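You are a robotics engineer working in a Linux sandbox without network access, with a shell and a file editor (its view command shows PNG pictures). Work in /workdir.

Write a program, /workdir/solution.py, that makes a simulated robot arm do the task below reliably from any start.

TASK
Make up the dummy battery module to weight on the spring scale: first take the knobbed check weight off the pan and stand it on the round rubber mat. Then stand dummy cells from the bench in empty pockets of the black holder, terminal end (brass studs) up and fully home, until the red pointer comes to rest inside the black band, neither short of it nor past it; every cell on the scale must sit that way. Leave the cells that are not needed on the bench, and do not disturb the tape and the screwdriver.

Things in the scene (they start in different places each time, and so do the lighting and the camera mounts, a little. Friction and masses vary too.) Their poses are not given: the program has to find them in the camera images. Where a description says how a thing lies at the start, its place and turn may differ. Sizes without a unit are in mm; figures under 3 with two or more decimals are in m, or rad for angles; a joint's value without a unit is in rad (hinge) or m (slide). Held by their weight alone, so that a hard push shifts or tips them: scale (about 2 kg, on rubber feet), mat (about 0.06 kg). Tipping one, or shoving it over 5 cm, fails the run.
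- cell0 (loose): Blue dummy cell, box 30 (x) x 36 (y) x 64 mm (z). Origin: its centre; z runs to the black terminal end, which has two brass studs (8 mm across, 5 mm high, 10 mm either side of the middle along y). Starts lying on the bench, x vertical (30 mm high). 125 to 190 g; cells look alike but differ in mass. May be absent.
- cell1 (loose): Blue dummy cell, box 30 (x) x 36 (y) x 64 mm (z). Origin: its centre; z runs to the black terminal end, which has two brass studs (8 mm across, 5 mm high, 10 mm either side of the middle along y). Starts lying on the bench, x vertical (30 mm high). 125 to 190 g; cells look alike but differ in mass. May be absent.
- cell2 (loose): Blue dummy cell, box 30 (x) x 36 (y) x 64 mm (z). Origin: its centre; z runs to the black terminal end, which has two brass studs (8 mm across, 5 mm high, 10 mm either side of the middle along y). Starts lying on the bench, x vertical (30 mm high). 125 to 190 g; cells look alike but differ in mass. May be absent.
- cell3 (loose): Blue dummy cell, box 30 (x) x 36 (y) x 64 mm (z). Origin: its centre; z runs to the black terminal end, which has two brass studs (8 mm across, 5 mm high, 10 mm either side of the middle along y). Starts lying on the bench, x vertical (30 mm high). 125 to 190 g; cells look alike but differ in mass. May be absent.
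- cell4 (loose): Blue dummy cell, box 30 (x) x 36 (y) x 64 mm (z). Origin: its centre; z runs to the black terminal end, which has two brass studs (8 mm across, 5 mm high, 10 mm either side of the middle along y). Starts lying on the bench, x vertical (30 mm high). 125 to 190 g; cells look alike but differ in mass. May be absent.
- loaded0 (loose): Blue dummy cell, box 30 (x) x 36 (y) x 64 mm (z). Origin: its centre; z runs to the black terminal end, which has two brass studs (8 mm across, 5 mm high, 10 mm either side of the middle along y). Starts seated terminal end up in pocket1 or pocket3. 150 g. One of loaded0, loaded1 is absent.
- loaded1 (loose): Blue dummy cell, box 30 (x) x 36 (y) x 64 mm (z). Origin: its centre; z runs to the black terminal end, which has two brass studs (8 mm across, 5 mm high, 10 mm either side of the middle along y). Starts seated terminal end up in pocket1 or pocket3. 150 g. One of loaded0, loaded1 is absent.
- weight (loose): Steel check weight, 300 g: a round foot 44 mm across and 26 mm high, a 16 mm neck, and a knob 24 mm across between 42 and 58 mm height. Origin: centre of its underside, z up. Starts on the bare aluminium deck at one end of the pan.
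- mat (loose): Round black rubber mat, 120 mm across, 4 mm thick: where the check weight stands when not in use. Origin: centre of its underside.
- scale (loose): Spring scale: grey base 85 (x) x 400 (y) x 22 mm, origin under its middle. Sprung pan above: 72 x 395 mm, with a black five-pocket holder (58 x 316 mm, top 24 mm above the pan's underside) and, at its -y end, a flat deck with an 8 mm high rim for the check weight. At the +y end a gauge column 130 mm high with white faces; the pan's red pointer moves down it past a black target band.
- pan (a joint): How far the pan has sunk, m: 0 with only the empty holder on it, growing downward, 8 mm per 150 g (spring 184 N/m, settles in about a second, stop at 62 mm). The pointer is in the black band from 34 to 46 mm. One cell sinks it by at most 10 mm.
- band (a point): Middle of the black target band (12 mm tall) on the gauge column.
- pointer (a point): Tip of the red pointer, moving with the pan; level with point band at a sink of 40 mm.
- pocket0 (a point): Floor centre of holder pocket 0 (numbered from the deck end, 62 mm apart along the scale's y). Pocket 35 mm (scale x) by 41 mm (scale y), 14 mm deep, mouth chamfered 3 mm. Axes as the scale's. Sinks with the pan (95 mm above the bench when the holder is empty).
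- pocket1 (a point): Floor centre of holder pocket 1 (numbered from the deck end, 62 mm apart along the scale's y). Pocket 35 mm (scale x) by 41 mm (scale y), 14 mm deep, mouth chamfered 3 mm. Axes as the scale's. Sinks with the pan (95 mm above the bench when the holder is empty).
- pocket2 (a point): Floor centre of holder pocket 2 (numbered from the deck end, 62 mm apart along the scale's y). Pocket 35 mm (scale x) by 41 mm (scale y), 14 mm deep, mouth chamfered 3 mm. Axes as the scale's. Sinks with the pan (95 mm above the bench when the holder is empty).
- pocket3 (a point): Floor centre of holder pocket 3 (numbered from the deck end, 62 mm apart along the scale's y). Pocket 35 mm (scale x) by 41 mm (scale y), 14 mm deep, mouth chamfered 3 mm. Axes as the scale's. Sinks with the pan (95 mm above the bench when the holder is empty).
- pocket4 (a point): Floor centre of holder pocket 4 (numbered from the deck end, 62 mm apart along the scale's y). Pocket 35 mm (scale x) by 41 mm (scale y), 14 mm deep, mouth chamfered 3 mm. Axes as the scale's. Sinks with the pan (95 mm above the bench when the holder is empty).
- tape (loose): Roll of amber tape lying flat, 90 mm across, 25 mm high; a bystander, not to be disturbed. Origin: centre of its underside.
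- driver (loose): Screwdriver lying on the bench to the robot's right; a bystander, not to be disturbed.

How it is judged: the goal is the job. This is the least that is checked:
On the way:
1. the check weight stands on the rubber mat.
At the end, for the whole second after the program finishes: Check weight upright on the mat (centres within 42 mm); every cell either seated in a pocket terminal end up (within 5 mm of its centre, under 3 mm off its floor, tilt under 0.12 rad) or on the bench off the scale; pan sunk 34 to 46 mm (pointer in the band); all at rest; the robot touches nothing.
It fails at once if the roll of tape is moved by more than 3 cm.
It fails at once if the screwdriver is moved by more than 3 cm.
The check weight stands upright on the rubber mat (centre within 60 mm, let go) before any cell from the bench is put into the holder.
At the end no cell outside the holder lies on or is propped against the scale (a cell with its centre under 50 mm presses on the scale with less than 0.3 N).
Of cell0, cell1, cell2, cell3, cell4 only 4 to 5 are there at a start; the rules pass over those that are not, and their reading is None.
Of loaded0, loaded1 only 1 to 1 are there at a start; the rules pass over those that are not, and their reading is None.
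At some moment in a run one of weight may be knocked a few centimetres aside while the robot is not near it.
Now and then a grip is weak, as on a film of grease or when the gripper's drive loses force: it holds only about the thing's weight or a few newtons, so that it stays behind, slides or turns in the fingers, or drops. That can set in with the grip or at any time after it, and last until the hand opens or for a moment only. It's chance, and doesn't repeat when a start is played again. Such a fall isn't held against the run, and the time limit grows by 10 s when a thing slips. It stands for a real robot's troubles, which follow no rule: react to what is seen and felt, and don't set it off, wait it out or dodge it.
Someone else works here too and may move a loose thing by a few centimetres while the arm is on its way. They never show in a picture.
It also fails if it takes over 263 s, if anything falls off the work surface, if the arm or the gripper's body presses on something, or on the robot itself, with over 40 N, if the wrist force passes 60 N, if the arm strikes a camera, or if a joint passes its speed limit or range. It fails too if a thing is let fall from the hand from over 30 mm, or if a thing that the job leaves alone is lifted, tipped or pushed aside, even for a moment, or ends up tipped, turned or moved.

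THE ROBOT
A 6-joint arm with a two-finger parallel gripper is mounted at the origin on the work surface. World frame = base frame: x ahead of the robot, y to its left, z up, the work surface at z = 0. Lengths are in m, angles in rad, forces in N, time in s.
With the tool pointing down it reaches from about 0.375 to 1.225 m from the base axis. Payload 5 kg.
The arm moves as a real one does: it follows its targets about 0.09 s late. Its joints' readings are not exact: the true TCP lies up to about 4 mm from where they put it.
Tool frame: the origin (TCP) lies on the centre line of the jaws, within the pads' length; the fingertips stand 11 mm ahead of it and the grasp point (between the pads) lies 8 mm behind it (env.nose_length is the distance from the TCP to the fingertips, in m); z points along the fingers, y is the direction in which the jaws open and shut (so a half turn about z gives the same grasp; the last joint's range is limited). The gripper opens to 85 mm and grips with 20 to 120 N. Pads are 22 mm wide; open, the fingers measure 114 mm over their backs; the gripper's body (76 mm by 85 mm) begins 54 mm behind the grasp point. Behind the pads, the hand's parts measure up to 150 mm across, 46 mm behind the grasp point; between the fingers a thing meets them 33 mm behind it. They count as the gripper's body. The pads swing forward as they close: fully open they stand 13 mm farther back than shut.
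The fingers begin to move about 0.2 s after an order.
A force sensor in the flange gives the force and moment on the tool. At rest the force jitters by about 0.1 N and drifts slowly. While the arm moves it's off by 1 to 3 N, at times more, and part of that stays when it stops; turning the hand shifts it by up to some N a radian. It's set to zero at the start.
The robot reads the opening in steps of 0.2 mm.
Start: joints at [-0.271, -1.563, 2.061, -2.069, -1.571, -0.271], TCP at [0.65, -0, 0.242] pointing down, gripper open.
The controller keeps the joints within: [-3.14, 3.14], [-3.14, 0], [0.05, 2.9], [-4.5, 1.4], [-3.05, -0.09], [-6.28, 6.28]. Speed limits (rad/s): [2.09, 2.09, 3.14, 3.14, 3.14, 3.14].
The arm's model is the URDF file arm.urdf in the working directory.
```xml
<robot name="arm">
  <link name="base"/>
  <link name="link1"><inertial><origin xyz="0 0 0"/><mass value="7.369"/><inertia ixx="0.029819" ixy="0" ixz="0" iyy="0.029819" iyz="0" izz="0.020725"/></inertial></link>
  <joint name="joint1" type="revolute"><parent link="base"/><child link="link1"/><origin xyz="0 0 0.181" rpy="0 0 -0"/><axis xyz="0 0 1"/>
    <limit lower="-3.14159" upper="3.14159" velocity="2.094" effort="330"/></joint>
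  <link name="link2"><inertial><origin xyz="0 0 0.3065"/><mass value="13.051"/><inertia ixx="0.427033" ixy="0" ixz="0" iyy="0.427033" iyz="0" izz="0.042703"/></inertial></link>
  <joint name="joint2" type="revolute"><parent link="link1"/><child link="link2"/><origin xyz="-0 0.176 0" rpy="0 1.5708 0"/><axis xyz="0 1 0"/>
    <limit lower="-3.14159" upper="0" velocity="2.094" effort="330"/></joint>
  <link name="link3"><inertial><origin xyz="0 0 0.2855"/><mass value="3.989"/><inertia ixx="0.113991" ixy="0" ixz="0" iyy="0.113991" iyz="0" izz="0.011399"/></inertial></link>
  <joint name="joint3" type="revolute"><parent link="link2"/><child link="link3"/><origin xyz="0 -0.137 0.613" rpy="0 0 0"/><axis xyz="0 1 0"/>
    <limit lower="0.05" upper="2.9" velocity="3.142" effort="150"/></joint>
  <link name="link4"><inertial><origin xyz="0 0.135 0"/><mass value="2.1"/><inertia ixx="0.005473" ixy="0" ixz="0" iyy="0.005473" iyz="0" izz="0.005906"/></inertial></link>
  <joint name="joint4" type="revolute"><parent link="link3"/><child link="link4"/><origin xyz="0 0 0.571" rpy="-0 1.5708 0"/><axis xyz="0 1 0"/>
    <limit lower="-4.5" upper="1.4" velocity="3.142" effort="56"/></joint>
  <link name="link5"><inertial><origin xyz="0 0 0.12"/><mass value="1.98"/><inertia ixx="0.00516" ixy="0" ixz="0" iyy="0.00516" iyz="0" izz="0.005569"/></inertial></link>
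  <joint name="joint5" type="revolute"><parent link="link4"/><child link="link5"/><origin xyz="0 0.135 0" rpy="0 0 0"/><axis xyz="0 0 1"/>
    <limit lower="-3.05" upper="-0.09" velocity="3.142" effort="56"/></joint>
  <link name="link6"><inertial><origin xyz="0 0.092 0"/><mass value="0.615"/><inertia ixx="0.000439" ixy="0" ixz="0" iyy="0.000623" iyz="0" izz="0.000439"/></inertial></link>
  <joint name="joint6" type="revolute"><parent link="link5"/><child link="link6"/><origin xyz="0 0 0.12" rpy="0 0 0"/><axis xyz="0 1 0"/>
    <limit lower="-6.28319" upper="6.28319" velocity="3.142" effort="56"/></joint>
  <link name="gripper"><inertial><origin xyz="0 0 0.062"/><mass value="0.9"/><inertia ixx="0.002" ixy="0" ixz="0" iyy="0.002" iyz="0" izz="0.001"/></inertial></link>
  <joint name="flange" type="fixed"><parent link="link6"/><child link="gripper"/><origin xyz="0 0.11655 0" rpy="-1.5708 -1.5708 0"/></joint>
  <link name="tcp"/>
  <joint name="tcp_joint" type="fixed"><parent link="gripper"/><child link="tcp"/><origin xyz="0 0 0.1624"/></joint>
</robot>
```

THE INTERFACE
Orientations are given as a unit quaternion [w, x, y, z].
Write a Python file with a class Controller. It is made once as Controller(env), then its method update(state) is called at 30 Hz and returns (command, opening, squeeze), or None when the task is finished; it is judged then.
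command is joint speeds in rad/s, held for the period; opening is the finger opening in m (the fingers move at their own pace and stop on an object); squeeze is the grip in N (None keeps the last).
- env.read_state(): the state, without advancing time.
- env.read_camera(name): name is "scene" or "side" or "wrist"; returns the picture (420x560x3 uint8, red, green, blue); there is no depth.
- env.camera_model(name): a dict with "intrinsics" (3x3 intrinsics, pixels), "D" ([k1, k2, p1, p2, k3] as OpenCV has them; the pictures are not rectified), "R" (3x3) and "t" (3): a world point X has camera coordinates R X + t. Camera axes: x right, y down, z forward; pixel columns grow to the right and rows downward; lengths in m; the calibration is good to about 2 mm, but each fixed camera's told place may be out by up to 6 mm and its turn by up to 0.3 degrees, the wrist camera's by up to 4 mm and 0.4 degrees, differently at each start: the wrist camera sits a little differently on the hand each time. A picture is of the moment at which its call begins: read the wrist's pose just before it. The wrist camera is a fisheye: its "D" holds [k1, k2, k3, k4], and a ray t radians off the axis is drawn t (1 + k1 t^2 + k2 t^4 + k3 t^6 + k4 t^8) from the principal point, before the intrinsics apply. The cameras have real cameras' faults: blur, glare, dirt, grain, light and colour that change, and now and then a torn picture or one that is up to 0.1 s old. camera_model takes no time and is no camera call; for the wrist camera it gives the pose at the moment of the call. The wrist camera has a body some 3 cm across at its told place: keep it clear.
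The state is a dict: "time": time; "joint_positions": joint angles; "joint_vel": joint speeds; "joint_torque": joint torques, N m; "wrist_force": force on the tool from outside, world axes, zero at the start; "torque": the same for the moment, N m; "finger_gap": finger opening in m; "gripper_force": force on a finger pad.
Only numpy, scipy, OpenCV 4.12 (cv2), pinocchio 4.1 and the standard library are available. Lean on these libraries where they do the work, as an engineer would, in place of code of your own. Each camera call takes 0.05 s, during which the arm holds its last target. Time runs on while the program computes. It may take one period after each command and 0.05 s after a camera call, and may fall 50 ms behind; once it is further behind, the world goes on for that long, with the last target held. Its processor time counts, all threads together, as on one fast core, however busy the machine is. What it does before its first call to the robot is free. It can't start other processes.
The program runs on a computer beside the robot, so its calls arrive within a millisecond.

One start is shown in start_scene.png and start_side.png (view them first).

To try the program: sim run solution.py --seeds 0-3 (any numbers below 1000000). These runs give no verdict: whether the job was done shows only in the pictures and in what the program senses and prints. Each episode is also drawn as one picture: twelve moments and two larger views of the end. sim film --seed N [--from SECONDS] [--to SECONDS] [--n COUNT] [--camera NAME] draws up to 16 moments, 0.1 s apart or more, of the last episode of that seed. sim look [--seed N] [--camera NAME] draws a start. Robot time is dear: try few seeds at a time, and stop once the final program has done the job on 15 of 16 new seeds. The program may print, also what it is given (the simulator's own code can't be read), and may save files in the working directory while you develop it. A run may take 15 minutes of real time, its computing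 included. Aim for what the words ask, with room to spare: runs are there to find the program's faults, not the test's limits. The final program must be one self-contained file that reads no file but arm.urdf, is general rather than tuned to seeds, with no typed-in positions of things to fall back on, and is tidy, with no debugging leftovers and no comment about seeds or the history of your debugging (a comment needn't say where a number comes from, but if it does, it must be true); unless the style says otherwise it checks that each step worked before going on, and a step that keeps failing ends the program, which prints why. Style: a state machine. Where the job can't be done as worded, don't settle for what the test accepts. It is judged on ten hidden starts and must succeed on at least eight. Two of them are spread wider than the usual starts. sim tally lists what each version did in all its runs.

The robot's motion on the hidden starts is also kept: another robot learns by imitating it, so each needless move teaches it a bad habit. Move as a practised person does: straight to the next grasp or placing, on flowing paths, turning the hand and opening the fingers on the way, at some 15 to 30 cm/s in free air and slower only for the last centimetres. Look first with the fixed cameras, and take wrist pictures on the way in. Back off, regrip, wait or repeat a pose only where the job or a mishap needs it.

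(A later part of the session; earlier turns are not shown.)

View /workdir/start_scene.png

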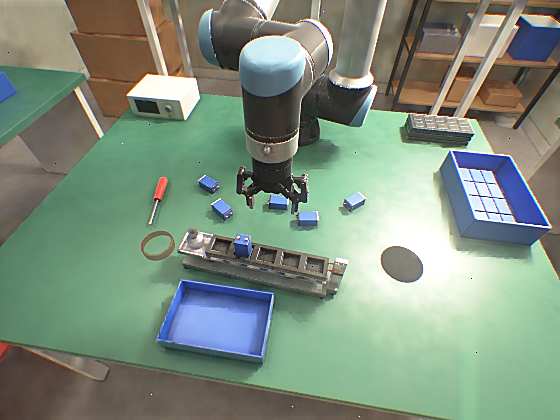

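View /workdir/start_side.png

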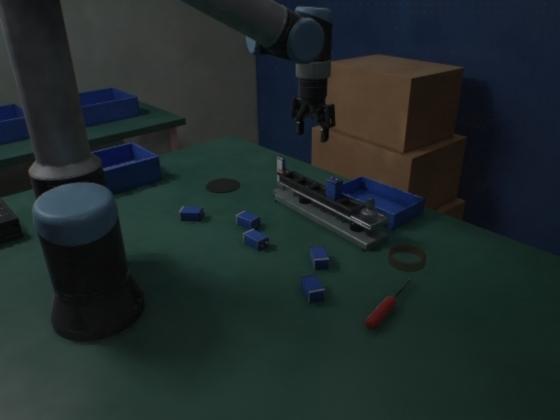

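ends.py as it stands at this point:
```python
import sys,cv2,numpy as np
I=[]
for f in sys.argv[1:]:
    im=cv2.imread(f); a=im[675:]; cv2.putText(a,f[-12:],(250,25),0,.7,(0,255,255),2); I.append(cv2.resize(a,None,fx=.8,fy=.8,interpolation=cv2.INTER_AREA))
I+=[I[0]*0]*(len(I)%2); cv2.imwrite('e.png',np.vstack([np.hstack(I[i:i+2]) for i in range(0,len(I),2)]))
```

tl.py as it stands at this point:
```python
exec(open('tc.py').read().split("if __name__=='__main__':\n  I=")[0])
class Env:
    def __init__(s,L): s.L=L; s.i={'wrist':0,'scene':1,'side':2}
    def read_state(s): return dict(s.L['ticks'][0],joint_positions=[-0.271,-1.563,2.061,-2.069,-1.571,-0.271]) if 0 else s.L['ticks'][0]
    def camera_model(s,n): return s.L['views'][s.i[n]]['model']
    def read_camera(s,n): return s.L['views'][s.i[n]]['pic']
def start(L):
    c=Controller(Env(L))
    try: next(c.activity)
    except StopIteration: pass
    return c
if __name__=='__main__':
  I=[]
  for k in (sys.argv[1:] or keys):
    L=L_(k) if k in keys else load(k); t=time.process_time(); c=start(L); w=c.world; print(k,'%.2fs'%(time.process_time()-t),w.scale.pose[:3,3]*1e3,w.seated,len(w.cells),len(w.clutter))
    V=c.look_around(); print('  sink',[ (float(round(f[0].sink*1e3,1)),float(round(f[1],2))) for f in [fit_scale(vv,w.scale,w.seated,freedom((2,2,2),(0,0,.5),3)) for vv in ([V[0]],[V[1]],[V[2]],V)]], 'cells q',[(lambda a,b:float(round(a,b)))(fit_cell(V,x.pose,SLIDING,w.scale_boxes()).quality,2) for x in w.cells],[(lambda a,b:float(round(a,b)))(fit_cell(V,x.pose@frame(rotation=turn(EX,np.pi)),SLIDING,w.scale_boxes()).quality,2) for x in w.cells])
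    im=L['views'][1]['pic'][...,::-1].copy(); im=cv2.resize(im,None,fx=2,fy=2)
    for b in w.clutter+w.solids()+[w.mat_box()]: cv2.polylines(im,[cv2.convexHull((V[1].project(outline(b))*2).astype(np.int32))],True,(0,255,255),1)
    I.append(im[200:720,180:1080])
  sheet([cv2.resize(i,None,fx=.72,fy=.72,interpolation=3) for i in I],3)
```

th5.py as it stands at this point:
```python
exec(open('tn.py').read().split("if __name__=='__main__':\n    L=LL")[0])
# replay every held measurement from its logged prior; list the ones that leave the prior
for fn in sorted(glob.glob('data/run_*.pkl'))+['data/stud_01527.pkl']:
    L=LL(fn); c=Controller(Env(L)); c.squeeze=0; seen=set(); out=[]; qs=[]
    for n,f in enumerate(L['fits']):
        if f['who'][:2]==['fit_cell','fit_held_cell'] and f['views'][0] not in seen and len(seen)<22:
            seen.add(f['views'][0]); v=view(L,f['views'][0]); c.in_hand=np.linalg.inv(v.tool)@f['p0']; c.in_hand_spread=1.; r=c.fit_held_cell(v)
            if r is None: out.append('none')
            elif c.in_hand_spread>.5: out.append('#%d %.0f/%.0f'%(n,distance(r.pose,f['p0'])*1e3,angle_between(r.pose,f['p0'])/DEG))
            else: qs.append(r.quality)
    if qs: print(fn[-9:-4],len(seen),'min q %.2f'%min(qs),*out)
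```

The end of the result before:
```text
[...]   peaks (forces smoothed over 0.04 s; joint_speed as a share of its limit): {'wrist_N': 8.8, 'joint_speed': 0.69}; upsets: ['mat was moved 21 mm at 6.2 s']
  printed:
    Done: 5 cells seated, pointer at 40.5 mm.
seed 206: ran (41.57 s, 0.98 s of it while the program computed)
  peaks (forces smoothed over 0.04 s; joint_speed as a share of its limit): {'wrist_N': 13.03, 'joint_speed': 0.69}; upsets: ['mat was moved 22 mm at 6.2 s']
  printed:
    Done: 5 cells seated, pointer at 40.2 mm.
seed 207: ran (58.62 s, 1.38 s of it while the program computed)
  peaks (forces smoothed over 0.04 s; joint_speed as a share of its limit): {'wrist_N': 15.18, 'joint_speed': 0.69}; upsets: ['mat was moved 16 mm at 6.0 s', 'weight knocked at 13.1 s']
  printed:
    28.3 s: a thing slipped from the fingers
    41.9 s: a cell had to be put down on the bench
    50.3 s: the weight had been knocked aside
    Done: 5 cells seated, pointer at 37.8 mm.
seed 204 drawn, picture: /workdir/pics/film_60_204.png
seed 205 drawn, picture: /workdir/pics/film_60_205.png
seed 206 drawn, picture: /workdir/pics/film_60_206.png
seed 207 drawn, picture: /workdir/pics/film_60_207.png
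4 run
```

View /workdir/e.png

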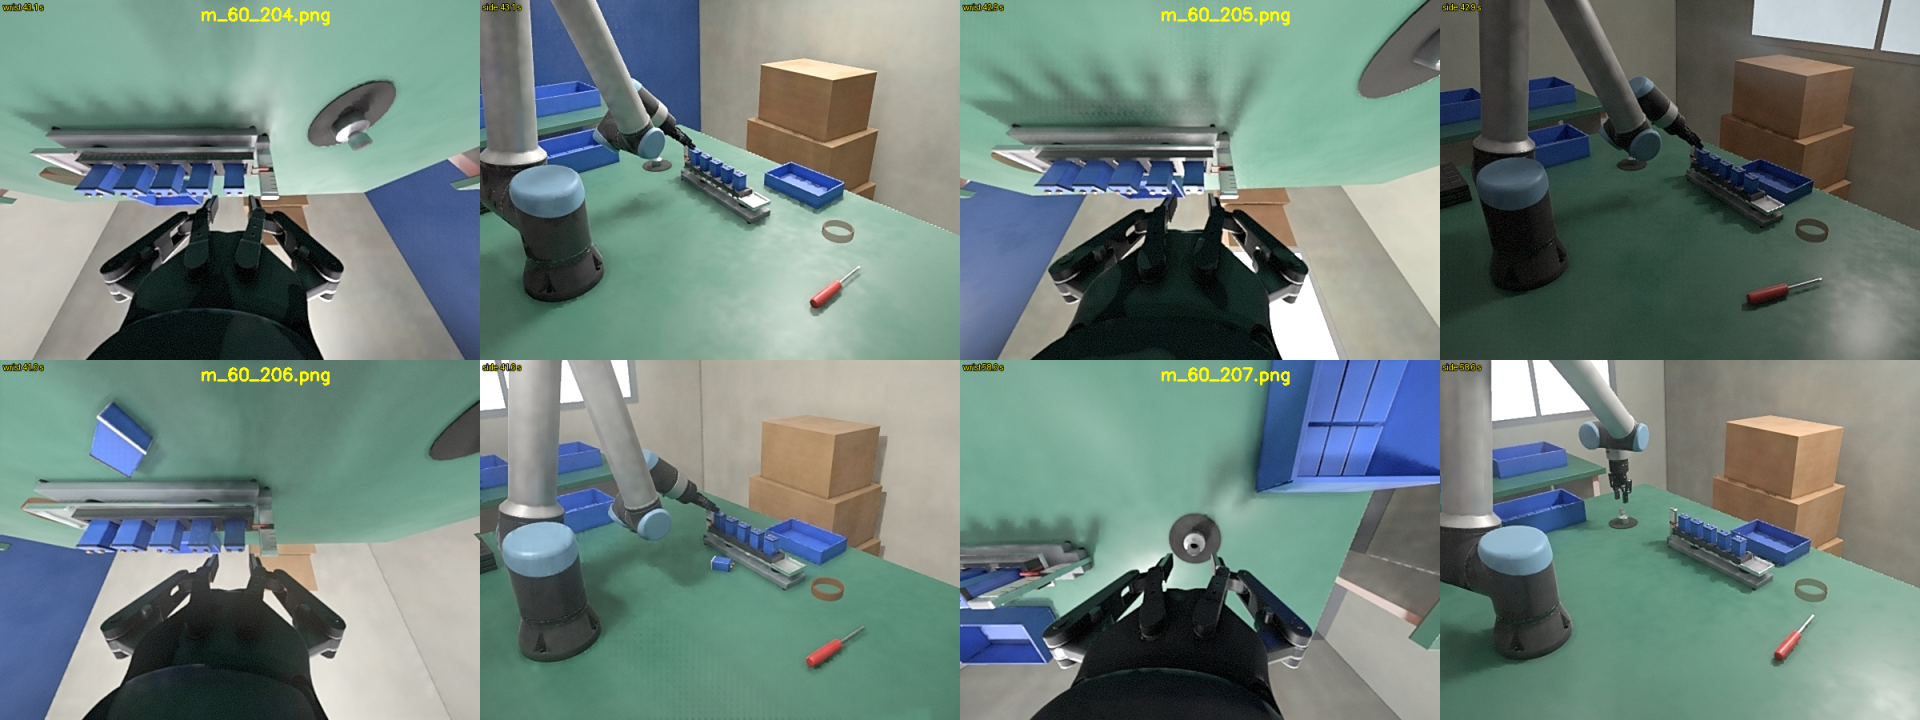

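```bash
cd /workdir && sim film --seed 206 --from 41 --n 1 --camera scene; sim film --seed 207 --from 26.5 --to 31 --n 12 --camera side; sim run solution.py --seeds 208-211 | tee o.txt && python3 ends.py $(grep -o '/workdir/pics/[^ ]*' o.txt)
```

View /workdir/e.png

```text
picture: /workdir/pics/part_2_206.png
picture: /workdir/pics/part_3_207.png
seed 208: ran (75.12 s, 3.87 s of it while the program computed)
  peaks (forces smoothed over 0.04 s; joint_speed as a share of its limit): {'wrist_N': 9.38, 'joint_speed': 0.69}; upsets: ['weight knocked at 40.9 s']
  printed:
    4.5 s: a thing slipped from the fingers
    9.6 s: a thing was not where it had been seen
    14.4 s: a thing was not where it had been seen
    24.7 s: a thing slipped from the fingers
    43.2 s: the weight was not seen on the mat
    48.1 s: a thing had moved
    49.2 s: a thing had moved
    50.4 s: the weight was not seen on the mat
    55.6 s: a thing was not where it had been seen
    62.2 s: a thing was not where it had been seen
    67.2 s: a thing was not where it had been seen
    73.8 s: a thing was not where it had been seen
    Stopped: a thing was not where it had been seen, 6 times.
seed 209: ran (42.5 s, 1.2 s of it while the program computed)
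  peaks (forces smoothed over 0.04 s; joint_speed as a share of its limit): {'wrist_N': 10.96, 'joint_speed': 0.69}
  printed:
    Done: 5 cells seated, pointer at 41.7 mm.
seed 210: ran (33.31 s, 1.01 s of it while the program computed)
  peaks (forces smoothed over 0.04 s; joint_speed as a share of its limit): {'wrist_N': 15.91, 'joint_speed': 0.66}; upsets: ['mat was moved 23 mm at 5.7 s', 'weight knocked at 19.2 s']
  printed:
    Done: 4 cells seated, pointer at 35.5 mm.
seed 211: ran (41.63 s, 1.01 s of it while the program computed)
  peaks (forces smoothed over 0.04 s; joint_speed as a share of its limit): {'wrist_N': 8.24, 'joint_speed': 0.68}; upsets: ['mat was moved 22 mm at 6.1 s', 'weight knocked at 19.0 s']
  printed:
    Done: 5 cells seated, pointer at 39.2 mm.
seed 208 drawn, picture: /workdir/pics/film_64_208.png
seed 209 drawn, picture: /workdir/pics/film_64_209.png
seed 210 drawn, picture: /workdir/pics/film_64_210.png
seed 211 drawn, picture: /workdir/pics/film_64_211.png
4 run
```

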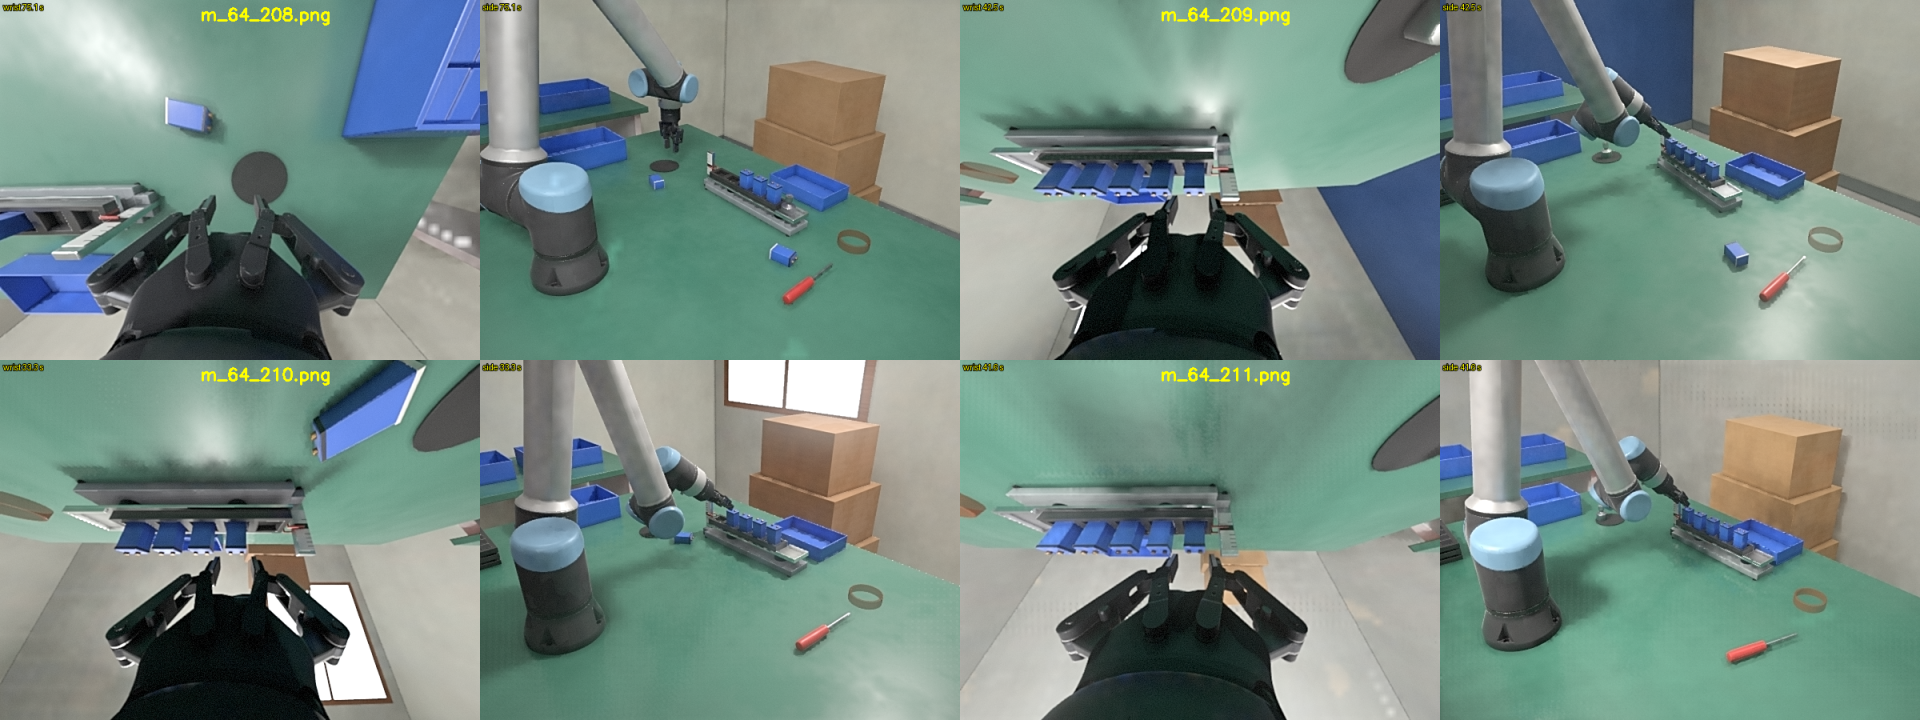

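View /workdir/pics/film_64_208.png

View /workdir/pics/part_2_206.png

```bash
cd /workdir && sim film --seed 208 --from 3 --to 18 --n 16 --camera wrist; cat drop.py | tail -40; grep -n -A25 "^def weight_edges" src/a_geom.py; grep -n -B1 -A14 "^class Thing" src/*.py
```

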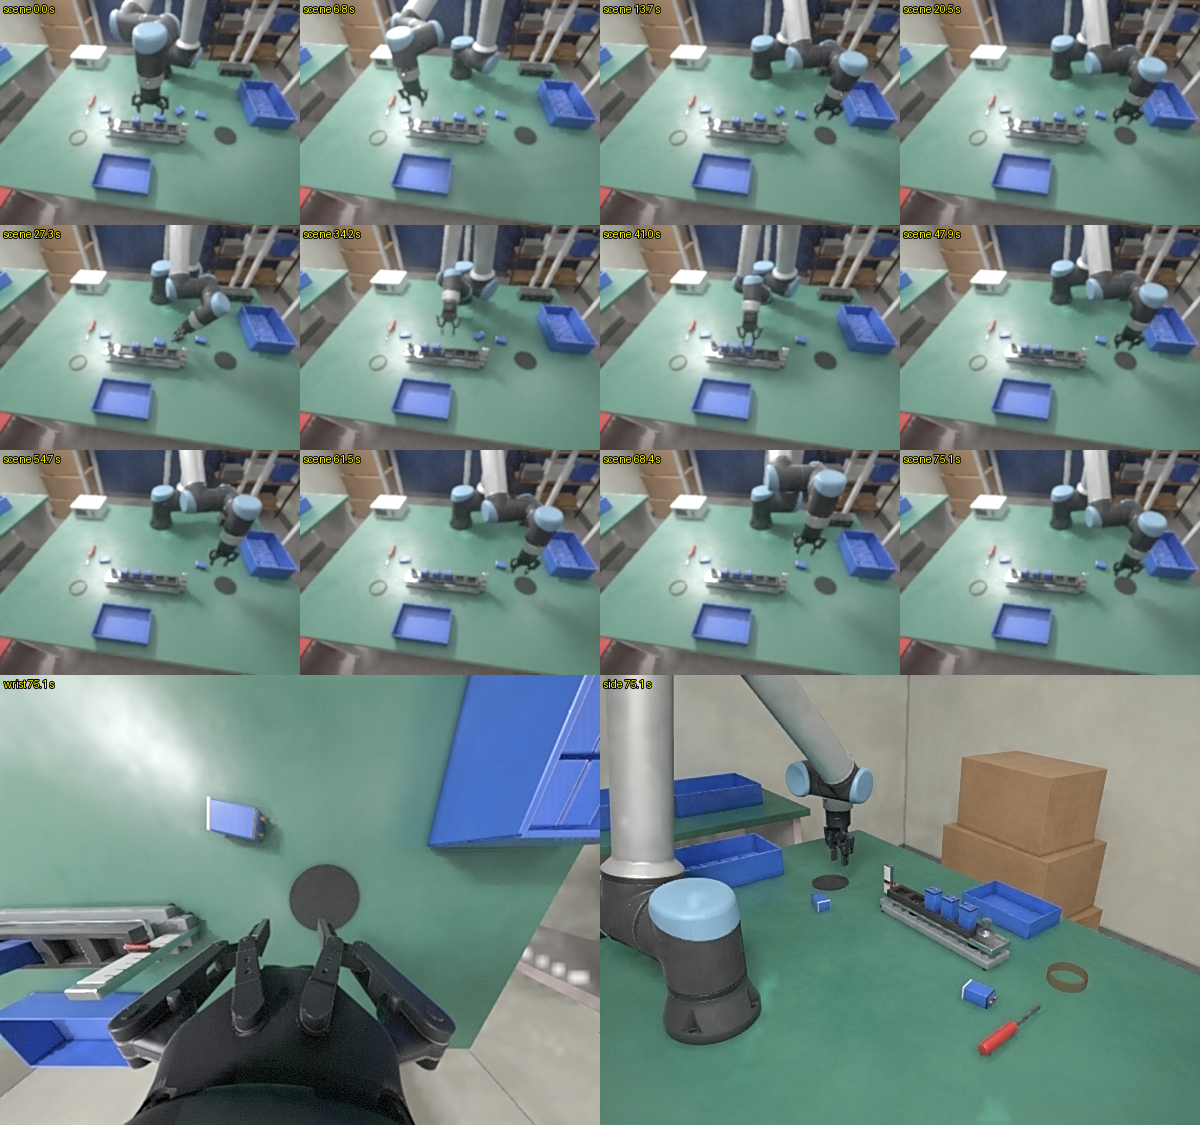

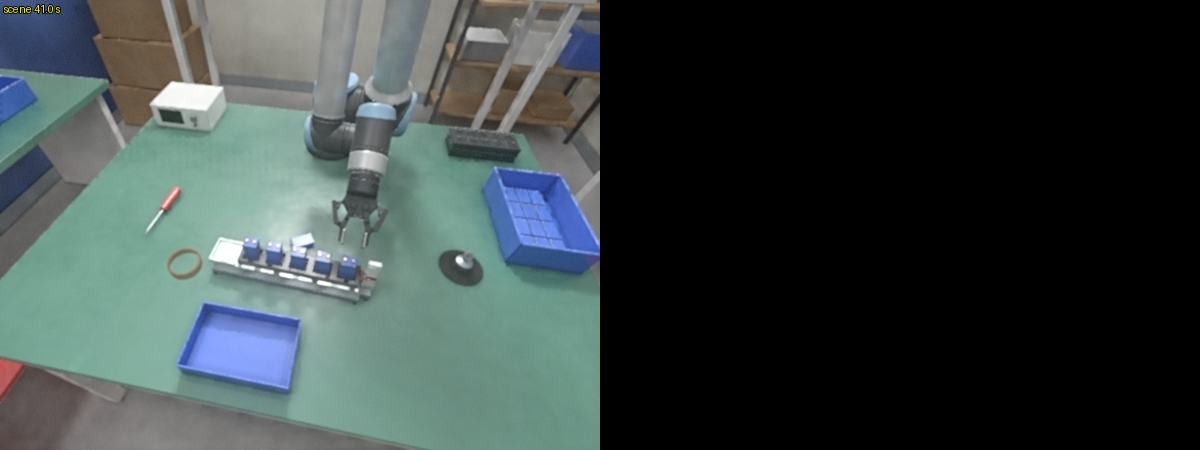

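```text
picture: /workdir/pics/part_4_208.png
    return f
_rp=read_pointer
def read_pointer(v,s,b):
    r=_rp(v,s,b); log('   pointer',r and round(r*1e3,2),'fit %.2f'%(s.sink*1e3)); return r
_h=Scale.holds
def _hh(s,p,pose):
    e=np.linalg.inv(s.seat(p))@pose; log('   home',p,(e[:3,3]*1e3).round(1),'tilt %.1f'%(np.arccos(min(1,e[2,2]))/DEG)); return _h(s,p,pose)
Scale.holds=_hh
class Controller(_C):
    def enter(s,st):
        log('>',st.__name__, 'seated',s.world.seated,'cells',[(tuple((c.pose[:3,3]*1e3).round().astype(int).tolist()),int(c.fallen)) for c in s.world.cells] if st.__name__=='choose' else '', 'grasp %.2f lean %.0f open %.0f'%(s.grasp.cost,lean(s.target.pose@s.grasp.tool)/DEG,s.grasp.opening*1e3) if st.__name__=='reach' else '')
        s.name=st.__name__; super().enter(st)
    def update(s,st):
        _T[0]=st['time']; t=time.process_time()
        try: r=super().update(st)
        except Exception: print(traceback.format_exc()); r=None
        _LOG['ticks'].append(dict(st,cpu=time.process_time()-t,name=getattr(s,'name',''),cmd=s.arm.path.pose(),tool=s.arm.tool(np.array(st['joint_positions']))))
        if r is None or st['time']>200:
            if s.arm.path.remaining==0: s.look_around()
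            e=s.env.camera_model('scene'); key='%05d'%(abs(e['t'][0]*1e7)%1e5); _print('log',key)
            _LOG['off']=s.camera_offset
            for d in _LOG['views']: d['pic']=cv2.imencode('.jpg',d['pic'],[1,98,cv2.IMWRITE_JPEG_SAMPLING_FACTOR,cv2.IMWRITE_JPEG_SAMPLING_FACTOR_444])[1]
            pickle.dump(_LOG,open('data/run_%s.pkl'%key,'wb')); open('data/run_%s.txt'%key,'w').write('\n'.join(_LOG['text'])+'\n'); return None
        return r
PLAN={'26462':[('put_down',1,1.35),('seat',1,0.3),('seat',3,0.15)],'17278':[('put_down',1,1.2),('seat',1,0.2),('seat',3,1.15)],'97168':[('seat',1,0.1),('seat',3,0.22)]}
_D=Controller
class Controller(_D):
    """fault injection: PLAN[key] = [(state, nth entry, delay)]"""
    def __init__(s,env):
        super().__init__(env); s.key='%05d'%(abs(env.camera_model('scene')['t'][0]*1e7)%1e5); s.cnt=Counter(); s.due=None; s.plan=PLAN.get(s.key,PLAN.get('*',[]))
    def enter(s,st):
        super().enter(st); s.cnt[s.name]+=1
        for n,k,d in s.plan:
            if n==s.name and k==s.cnt[n]: s.due=s.state['time']+d
    def update(s,st):
        r=super().update(st)
        if r and s.due and s.world.held and st['time']>s.due:
            if st['time']>s.due+.22: s.due=None; print('INJECTED drop at %.1f'%st['time'],(s.arm.path.pose()[:3,3]*1e3).round())
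            else: return r[0],s.grasp.width+.008,r[2]
        return r
202:def weight_edges(eye):
203-    """The weight's edges that show from an eye given in the weight's frame."""
204-    segments = []
205-    for r, z0, z1 in WEIGHT_PARTS:
206-        side = np.arctan2(eye[1], eye[0]) + np.array([-1, 1]) * np.arccos(
207-            min(1, r * MM / (np.hypot(*eye[:2]) + 1e-9)))
208-        segments += [polyline([(x, y, z0), (x, y, z1)], 8)
209-                     for x, y in zip(r * np.cos(side), r * np.sin(side))]
210-        if r > 8:
211-            segments += [circle(r, z, 20 if r > 12 else 14) for z in (z0, z1)]
212-    segments = np.concatenate(segments)
213-    middle = segments.mean(1)
214-    ray = middle[:, None] + unit(eye - middle)[:, None] * np.arange(1, 60, 1.5)[:, None] * MM
215-    radius, height = np.hypot(ray[..., 0], ray[..., 1]) / MM, ray[..., 2] / MM
216-    blocked = [(radius < 0.96 * r) & (height > z0) & (height < z1) for r, z0, z1 in WEIGHT_PARTS]
217-    return segments[~np.any(blocked, (0, 2))]
218-
219-
220-MAT_RADIUS, MAT_TOP = 60 * MM, 4 * MM
221-MAT_EDGES = circle(60, 3, 36)
222-
223-# The scale's frame lies on the bench under pocket 2; the pan's parts are given at no sink.
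224-POCKET_Y = (np.arange(5) - 2) * 62.0
225-POCKET_FLOOR, HOLDER_TOP, PAN_TOP, DECK_Y = 95.0, 109.0, 89.2, -196.0
226-BASE_Y, COLUMN_Y = (-234.0, 167.0), (171.5, 198.0)
227-FACE_X, POINTER_X, BAND_Z = 7.5, 11.0, 76.4
src/d_arm.py-126-@dataclass(eq=False)
src/d_arm.py:127:class Thing:
src/d_arm.py-128-    is_cell: bool
src/d_arm.py-129-    pose: np.ndarray
src/d_arm.py-130-    fallen: bool = False    # it may lie in any attitude
src/d_arm.py-131-
src/d_arm.py-132-    def boxes(self, pose=None):
src/d_arm.py-133-        pose = self.pose if pose is None else pose
src/d_arm.py-134-        if self.is_cell:
src/d_arm.py-135-            return [cell_box(pose), *stud_boxes(pose)]
src/d_arm.py-136-        return weight_boxes(pose)
src/d_arm.py-137-
src/d_arm.py-138-
src/d_arm.py-139-class Grasp(NamedTuple):
src/d_arm.py-140-    tool: np.ndarray    # the tool's pose in the thing's frame
src/d_arm.py-141-    width: float
```

```bash
cd /workdir && sed -n 190,201p src/a_geom.py; sed "s/st\['time'\]>200/st['time']>0.5/" dev.py > short.py && sim run short.py --seeds 208; cat > tw2.py <<'E'
exec(open('tl.py').read().split("if __name__=='__main__':\n  I=[]\n  for k in (sys")[0])
import glob
D=[]
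for f in sorted(glob.glob('data/run_*.pkl')):
    k=f[9:14]; L=load(k); c=start(L); w=c.world; S=w.scale_boxes()
    done=any('Done' in t for t in L['text'])
    n=len(L['views']); sets=[(0,i) for i in range(3)]+([(1,i) for i in range(n-3,n)] if done else [])
    for lab,i in sets:
        v=view(L,i); mat=fit_mat([v],w.mat,S)
        if mat.quality<0.6: mat=fit_mat([v],find_mat([v]),S)
        wt=locate_weight([v],shifted(mat.pose,MAT_TOP*EZ),0.07,S)
        if mat.quality>0.6 and mat.edges>6 and wt.edges>4: D.append(dict(k=k,lab=lab,view=L['views'][i],mat=mat.pose,wt=tuple(wt),S=[tuple(b) for b in S]))
pickle.dump(D,open('data/wts.pk','wb'))
for lab in (0,1):
  for nm in ('wrist','scene','side'): print(lab,nm,np.sort([d['wt'][2] for d in D if d['lab']==lab and d['view']['name']==nm]))
E
python3 tw2.py
```

```text


WEIGHT_PARTS = ((22, 0, 26), (8, 26, 42), (12, 42, 58))    # radius, bottom, top

TIPPED_DIP = np.arctan2(22 - 12, 58 - 26)    # tipped over, it rests on the top rims of foot and knob
TIPPED = frame(22 * MM * np.cos(TIPPED_DIP) * EZ, turn(EY, -TIPPED_DIP) @ FLAT) @ frame(-26 * MM * EZ)


def weight_boxes(T):
    return [box(T, (-r, r), (-r, r), (z0, z1)) for r, z0, z1 in WEIGHT_PARTS]


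seed 208: ran (2.29 s, 0.81 s of it while the program computed)
  peaks (forces smoothed over 0.04 s; joint_speed as a share of its limit): {'wrist_N': 0.02, 'joint_speed': 0.0}
  printed:
    log 47924
seed 208 drawn, picture: /workdir/pics/film_65_208.png
1 run
0 wrist [0.25 0.28 0.3  0.3  0.31 0.31 0.35 0.39 0.41 0.41 0.47 0.47 0.47 0.49 0.64]
0 scene [0.25 0.25 0.25 0.26 0.26 0.28 0.3  0.31 0.32 0.33 0.33 0.34 0.35 0.36 0.37 0.39 0.42 0.46 0.48 0.49 0.53 0.59 0.69]
0 side [0.31 0.32 0.32 0.33 0.33 0.33 0.33 0.33 0.34 0.34 0.35 0.35 0.36 0.36 0.36 0.37 0.38 0.38 0.4  0.41 0.43 0.51 0.55]
1 wrist [0.63 0.66 0.68 0.73 0.74 0.76 0.78 0.8  0.8  0.8  0.82 0.83 0.83 0.85]
1 scene [0.65 0.68 0.71 0.74 0.76 0.76 0.76 0.77 0.78 0.79 0.79 0.8  0.8  0.81 0.81 0.82 0.82 0.83]
1 side [0.52 0.57 0.61 0.68 0.68 0.7  0.74 0.77 0.79]
```

```bash
cd /workdir && cat > tw3.py <<'E'
exec(open('tl.py').read().split("if __name__=='__main__':\n  I=[]\n  for k in (sys")[0])
D=pickle.load(open('data/wts.pk','rb'))
SK=np.concatenate([circle(r*.6,z,8).mean(1) for r,z0,z1 in WEIGHT_PARTS for z in (z0+.3*(z1-z0),z0+.7*(z1-z0))])
RING=circle(48,4,36).mean(1)
R=[];I=[]
for d in D:
    v=view(dict(views=[d['view']]),0); T=d['wt'][0]; S=[Box(*b) for b in d['S']]
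    p=apply(T,SK); p=p[v.shows(p,S)]
    r=apply(d['mat'],RING); r=r[v.shows(r,S+weight_boxes(T))]
    sh=v.shade.mean(2); m=np.median(v.sample(sh,r)); s=v.sample(sh,p); g=v.sample(v.green,p)
    R.append((d['lab'],d['view']['name'],d['k'],d['wt'][2],np.mean((g<.5)&(abs(s/m-1)>.08)),np.mean((g<.5)&(abs(s/m-1)>.15)),g.mean(),np.median(s)/m))
    if d['lab'] or d['wt'][2]>.5:
        c=v.project(apply(T,.028*EZ)[None])[0]; h=int(np.ptp(v.project(outline(weight_boxes(T)[0])),axis=0).max()*1.1)+5
        im=cv2.resize(cv2.getRectSubPix(d['view']['pic'],(2*h,2*h),tuple(c))[...,::-1],(160,160)); cv2.putText(im,'%d %.2f %.2f'%(d['lab'],d['wt'][2],R[-1][4]),(2,12),0,.45,(0,255,255),1); I.append(im)
for lab in (0,1):
  for nm in ('wrist','scene','side'):
    A=np.array([r[3:] for r in R if r[0]==lab and r[1]==nm]); A=A[np.argsort(A[:,0])]; print(lab,nm); print(A.T)
sheet(I,10)
E
python3 tw3.py
```

View /workdir/z.png

```text
0 wrist
[[0.25 0.28 0.3  0.3  0.31 0.31 0.35 0.39 0.41 0.41 0.47 0.47 0.47 0.49 0.64]
 [0.   0.1  0.35 0.35 0.   0.83 0.62 0.17 0.   0.08 0.04 0.67 0.18 0.12 0.27]
 [0.   0.   0.35 0.02 0.   0.1  0.62 0.11 0.   0.02 0.   0.56 0.13 0.   0.1 ]
 [0.   0.16 0.61 0.01 0.22 0.18 0.46 0.   0.07 0.13 0.26 0.   0.63 0.26 0.03]
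 [1.02 0.95 1.29 1.07 1.02 1.13 1.57 1.01 0.99 1.   1.05 1.16 1.07 1.03 0.96]]
0 scene
[[0.25 0.25 0.25 0.26 0.26 0.28 0.3  0.31 0.32 0.33 0.33 0.34 0.35 0.36 0.37 0.39 0.42 0.46 0.48 0.49 0.53 0.59 0.69]
 [0.   0.   0.   0.   0.   0.23 0.   0.   0.   0.   0.   0.42 0.56 0.   0.08 0.   0.   0.1  0.   0.05 0.06 0.27 0.62]
 [0.   0.   0.   0.   0.   0.   0.   0.   0.   0.   0.   0.   0.   0.   0.   0.   0.   0.   0.   0.   0.   0.08 0.06]
 [0.   0.   0.03 0.   0.01 0.   0.   0.   0.   0.46 0.   0.16 0.   0.   0.03 0.02 0.01 0.12 0.   0.   0.02 0.14 0.15]
 [0.97 1.   0.95 1.   1.02 0.93 1.02 1.01 1.04 0.98 1.   1.08 0.91 0.98 1.05 1.02 1.03 0.94 1.01 0.98 0.96 0.95 1.1 ]]
0 side
[[0.31 0.32 0.32 0.33 0.33 0.33 0.33 0.33 0.34 0.34 0.35 0.35 0.36 0.36 0.36 0.37 0.38 0.38 0.4  0.41 0.43 0.51 0.55]
 [0.   0.   0.06 0.   0.   0.06 0.23 0.   0.   0.33 0.   0.   0.   0.   0.   0.   0.   0.62 0.25 0.17 0.   0.19 0.25]
 [0.   0.   0.   0.   0.   0.06 0.21 0.   0.   0.   0.   0.   0.   0.   0.   0.   0.   0.4  0.08 0.04 0.   0.1  0.1 ]
 [0.6  0.43 0.4  0.54 0.69 0.23 0.39 0.67 0.65 0.55 0.55 0.62 0.63 0.59 0.58 0.55 0.64 0.3  0.36 0.26 1.   0.11 0.55]
 [1.05 1.04 1.02 1.05 1.09 0.99 1.12 1.24 1.07 1.16 1.06 1.15 1.05 1.05 1.05 1.02 1.1  1.01 1.15 1.08 1.15 0.98 1.1 ]]
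1 wrist
[[0.63 0.66 0.68 0.73 0.74 0.76 0.78 0.8  0.8  0.8  0.82 0.83 0.83 0.85]
 [0.58 0.54 0.54 0.75 0.73 0.98 0.94 0.56 0.92 0.9  0.83 0.96 0.94 0.  ]
 [0.29 0.54 0.42 0.75 0.73 0.98 0.88 0.44 0.9  0.75 0.77 0.88 0.92 0.  ]
 [0.32 0.42 0.39 0.26 0.34 0.   0.01 0.41 0.05 0.08 0.02 0.11 0.   1.  ]
 [1.1  1.32 1.12 2.65 1.8  0.89 0.96 1.15 1.11 1.04 1.01 1.11 1.05 0.64]]
1 scene
[[0.65 0.68 0.71 0.74 0.76 0.76 0.76 0.77 0.78 0.79 0.79 0.8  0.8  0.81 0.81 0.82 0.82 0.83]
 [0.75 0.75 0.44 1.   0.62 0.38 0.73 0.23 0.31 0.44 0.5  0.98 0.9  0.96 0.73 0.69 0.81 0.79]
 [0.25 0.4  0.31 0.98 0.4  0.33 0.62 0.15 0.21 0.31 0.35 0.94 0.65 0.77 0.6  0.69 0.81 0.75]
 [0.16 0.09 0.08 0.16 0.26 0.53 0.24 0.51 0.17 0.52 0.33 0.1  0.12 0.13 0.2  0.31 0.24 0.23]
 [1.1  1.12 1.06 1.31 1.12 1.08 1.19 0.96 1.   0.93 1.17 1.29 1.21 1.22 1.25 1.44 2.57 1.4 ]]
1 side
[[0.52 0.57 0.61 0.68 0.68 0.7  0.74 0.77 0.79]
 [0.49 0.42 0.42 0.33 0.5  0.25 0.31 0.33 0.21]
 [0.49 0.35 0.38 0.31 0.38 0.25 0.23 0.19 0.17]
 [0.63 0.48 0.52 0.69 0.42 0.7  0.64 0.6  0.74]
 [1.28 1.13 1.21 1.04 1.12 1.08 1.02 1.01 1.04]]
```

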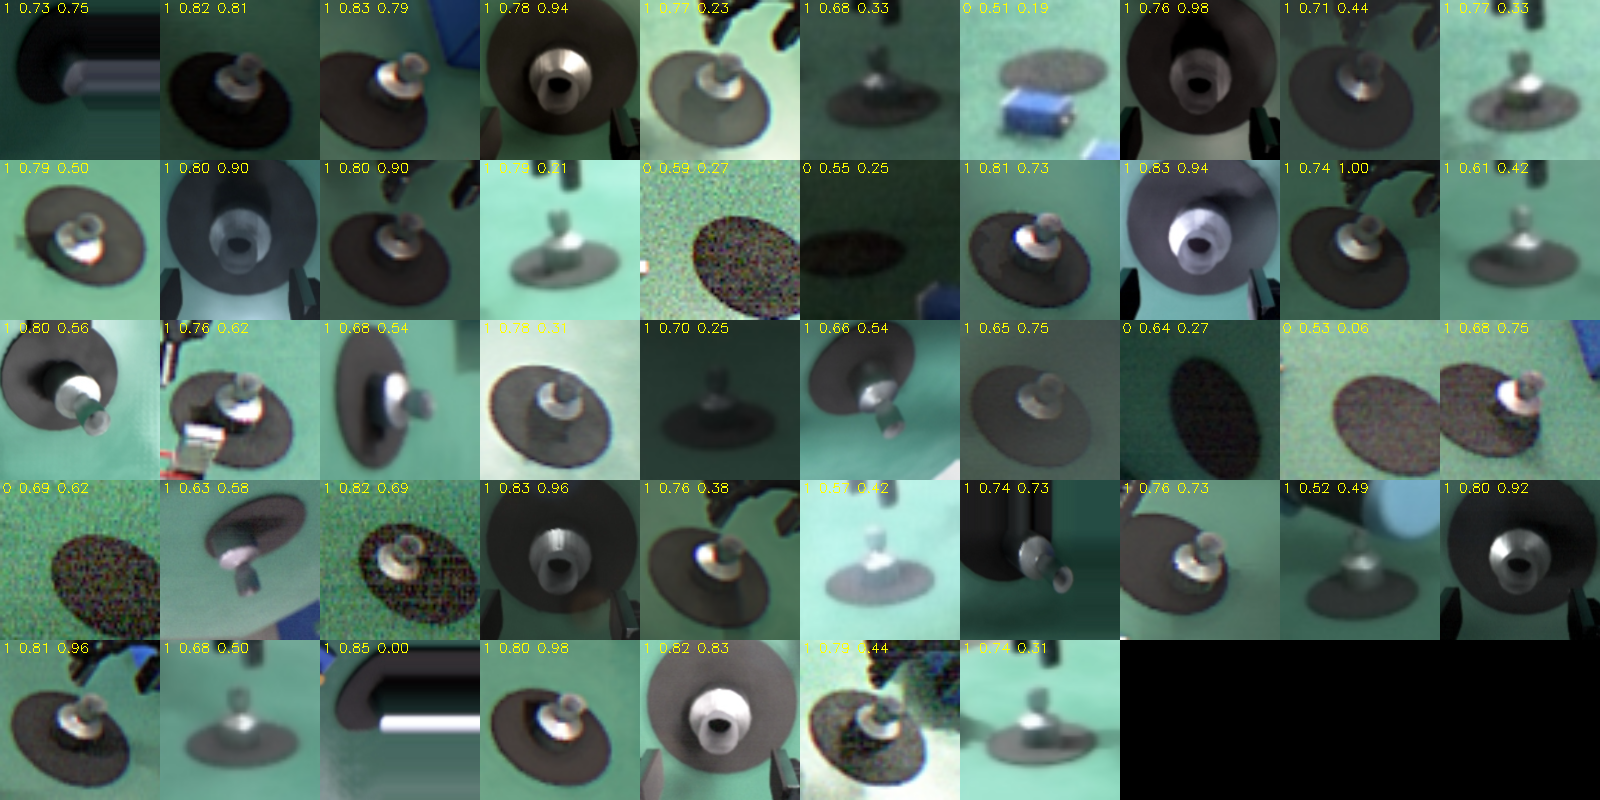

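```bash
cd /workdir && python3 tw2.py >/dev/null; cat > tw3.py <<'E'
exec(open('tl.py').read().split("if __name__=='__main__':\n  I=[]\n  for k in (sys")[0])
D=pickle.load(open('data/wts.pk','rb'))
SH=circle(16,26,24).mean(1)
RING=circle(45,4,36).mean(1)
R=[];I=[]
for d in D:
    v=view(dict(views=[d['view']]),0); T=d['wt'][0]; S=[Box(*b) for b in d['S']]
    p=apply(T,SH); p=p[v.shows(p,S)]
    r=apply(d['mat'],RING); r=r[v.shows(r,S+weight_boxes(T))]
    if len(p)<3: R.append((d['lab'],d['view']['name'],d['k'],d['wt'][2],9,9,9,9)); continue
    sh=v.shade[...,0]; m=np.median(v.sample(sh,r)); s=v.sample(sh,p); g=v.sample(v.green,p)
    R.append((d['lab'],d['view']['name'],d['k'],d['wt'][2],s.mean()/m,s.mean()-m,np.percentile(s,75)-m,g.mean()))
for lab in (0,1):
  for nm in ('wrist','scene','side'):
    A=np.array([r[3:] for r in R if r[0]==lab and r[1]==nm]); A=A[np.argsort(A[:,0])]; print(lab,nm); print(A.T)
print([r for r in R if r[2]=='47924'])
E
python3 tw3.py
```

View /workdir/pics/part_4_208.png

```text
0 wrist
[[ 0.25  0.28  0.3   0.3   0.31  0.31  0.35  0.39  0.41  0.41  0.47  0.47  0.47  0.49  0.64]
 [ 1.01  0.94  1.42  1.06  1.02  1.12  1.37  1.02  0.98  1.01  1.02  1.02  1.27  0.58  0.97]
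 [ 0.   -0.06  0.23  0.05  0.01  0.06  0.27  0.02 -0.01  0.01  0.02  0.02  0.12 -0.25 -0.02]
 [ 0.01 -0.04  0.26  0.06  0.02  0.07  0.28  0.05  0.    0.01  0.03  0.    0.08 -0.13  0.01]
 [ 0.    0.01  0.8   0.    0.04  0.01  0.85  0.    0.04  0.    0.02  0.01  0.57  0.26  0.03]]
0 scene
[[ 0.25  0.25  0.25  0.26  0.26  0.28  0.3   0.31  0.32  0.33  0.33  0.34  0.35  0.36  0.37  0.39  0.42  0.46  0.48  0.49  0.53  0.59  0.69]
 [ 0.96  1.    0.96  0.99  1.01  0.94  1.01  1.01  1.03  0.96  1.01  1.08  0.94  0.97  1.02  1.03  1.03  0.94  1.    1.2   0.96  0.99  1.1 ]
 [-0.03 -0.   -0.04 -0.    0.01 -0.04  0.01  0.01  0.02 -0.03  0.    0.06 -0.04 -0.02  0.02  0.03  0.02 -0.06 -0.    0.16 -0.03 -0.01  0.06]
 [-0.01  0.   -0.03 -0.    0.01 -0.03  0.01  0.01  0.02 -0.02  0.01  0.08 -0.03 -0.01  0.03  0.04  0.04 -0.04  0.01  0.36 -0.02  0.02  0.07]
 [ 0.02  0.    0.03  0.    0.    0.01  0.    0.    0.    0.4   0.02  0.14  0.    0.02  0.01  0.02  0.01  0.13  0.    0.27  0.03  0.04  0.16]]
0 side
[[ 0.31  0.32  0.32  0.33  0.33  0.33  0.33  0.33  0.34  0.34  0.35  0.35  0.36  0.36  0.36  0.37  0.38  0.38  0.4   0.41  0.43  0.51  0.55]
 [ 1.    1.03  1.01  1.02  1.02  0.96  1.03  1.08  1.03  1.12  1.02  1.03  1.03  0.99  0.99  0.98  1.01  0.95  1.09  1.04  0.95  0.98  0.95]
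 [ 0.    0.03  0.01  0.01  0.02 -0.04  0.02  0.05  0.02  0.08  0.01  0.02  0.02 -0.01 -0.01 -0.01  0.   -0.04  0.08  0.04 -0.04 -0.01 -0.03]
 [ 0.02  0.03  0.02  0.02  0.02 -0.02  0.03  0.08  0.02  0.08  0.02  0.03  0.03  0.   -0.   -0.    0.02 -0.04  0.09  0.04  0.03 -0.   -0.01]
 [ 0.27  0.12  0.09  0.29  0.54  0.33  0.2   0.52  0.46  0.27  0.28  0.42  0.4   0.36  0.27  0.26  0.43  0.22  0.13  0.06  1.    0.07  0.31]]
1 wrist
[[0.63 0.66 0.68 0.73 0.74 0.76 0.78 0.8  0.8  0.8  0.82 0.83 0.83 0.85]
 [1.43 1.43 1.45 2.86 1.95 1.57 1.77 1.33 1.72 1.42 1.37 1.55 1.48 9.  ]
 [0.34 0.29 0.34 0.58 0.45 0.34 0.47 0.25 0.48 0.28 0.27 0.38 0.34 9.  ]
 [0.46 0.41 0.59 0.65 0.67 0.45 0.7  0.57 0.59 0.35 0.43 0.44 0.53 9.  ]
 [0.   0.07 0.09 0.01 0.21 0.   0.01 0.26 0.04 0.02 0.   0.16 0.   9.  ]]
1 scene
[[0.65 0.68 0.71 0.74 0.76 0.76 0.76 0.77 0.78 0.79 0.79 0.8  0.8  0.81 0.81 0.82 0.82 0.83]
 [1.22 1.42 1.3  1.57 1.34 1.51 1.4  1.21 1.21 1.25 1.4  1.5  1.41 1.48 1.64 1.68 2.66 1.82]
 [0.18 0.32 0.23 0.37 0.26 0.4  0.29 0.18 0.2  0.21 0.32 0.36 0.27 0.31 0.43 0.41 0.63 0.53]
 [0.28 0.49 0.33 0.54 0.5  0.65 0.47 0.27 0.32 0.32 0.55 0.52 0.42 0.5  0.64 0.55 0.75 0.71]
 [0.16 0.03 0.08 0.16 0.24 0.37 0.14 0.37 0.21 0.29 0.19 0.09 0.07 0.14 0.11 0.15 0.19 0.15]]
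1 side
[[0.52 0.57 0.61 0.68 0.68 0.7  0.74 0.77 0.79]
 [1.46 1.21 1.4  1.35 1.34 1.26 1.21 1.28 1.25]
 [0.28 0.16 0.27 0.27 0.23 0.2  0.18 0.22 0.19]
 [0.31 0.2  0.37 0.43 0.29 0.3  0.34 0.38 0.34]
 [0.48 0.24 0.3  0.4  0.15 0.47 0.34 0.37 0.43]]
[(0, 'wrist', '47924', np.float64(0.644443598323455), np.float32(0.9697422), np.float32(-0.018313825), np.float32(0.0066963434), np.float32(0.032762248)), (0, 'scene', '47924', np.float64(0.3091339497963253), np.float32(1.0089381), np.float32(0.00623554), np.float32(0.009818852), np.float32(0.0021751183)), (0, 'side', '47924', np.float64(0.3667682698262296), np.float32(0.98163295), np.float32(-0.012352049), np.float32(-0.0032685995), np.float32(0.26066437))]
```

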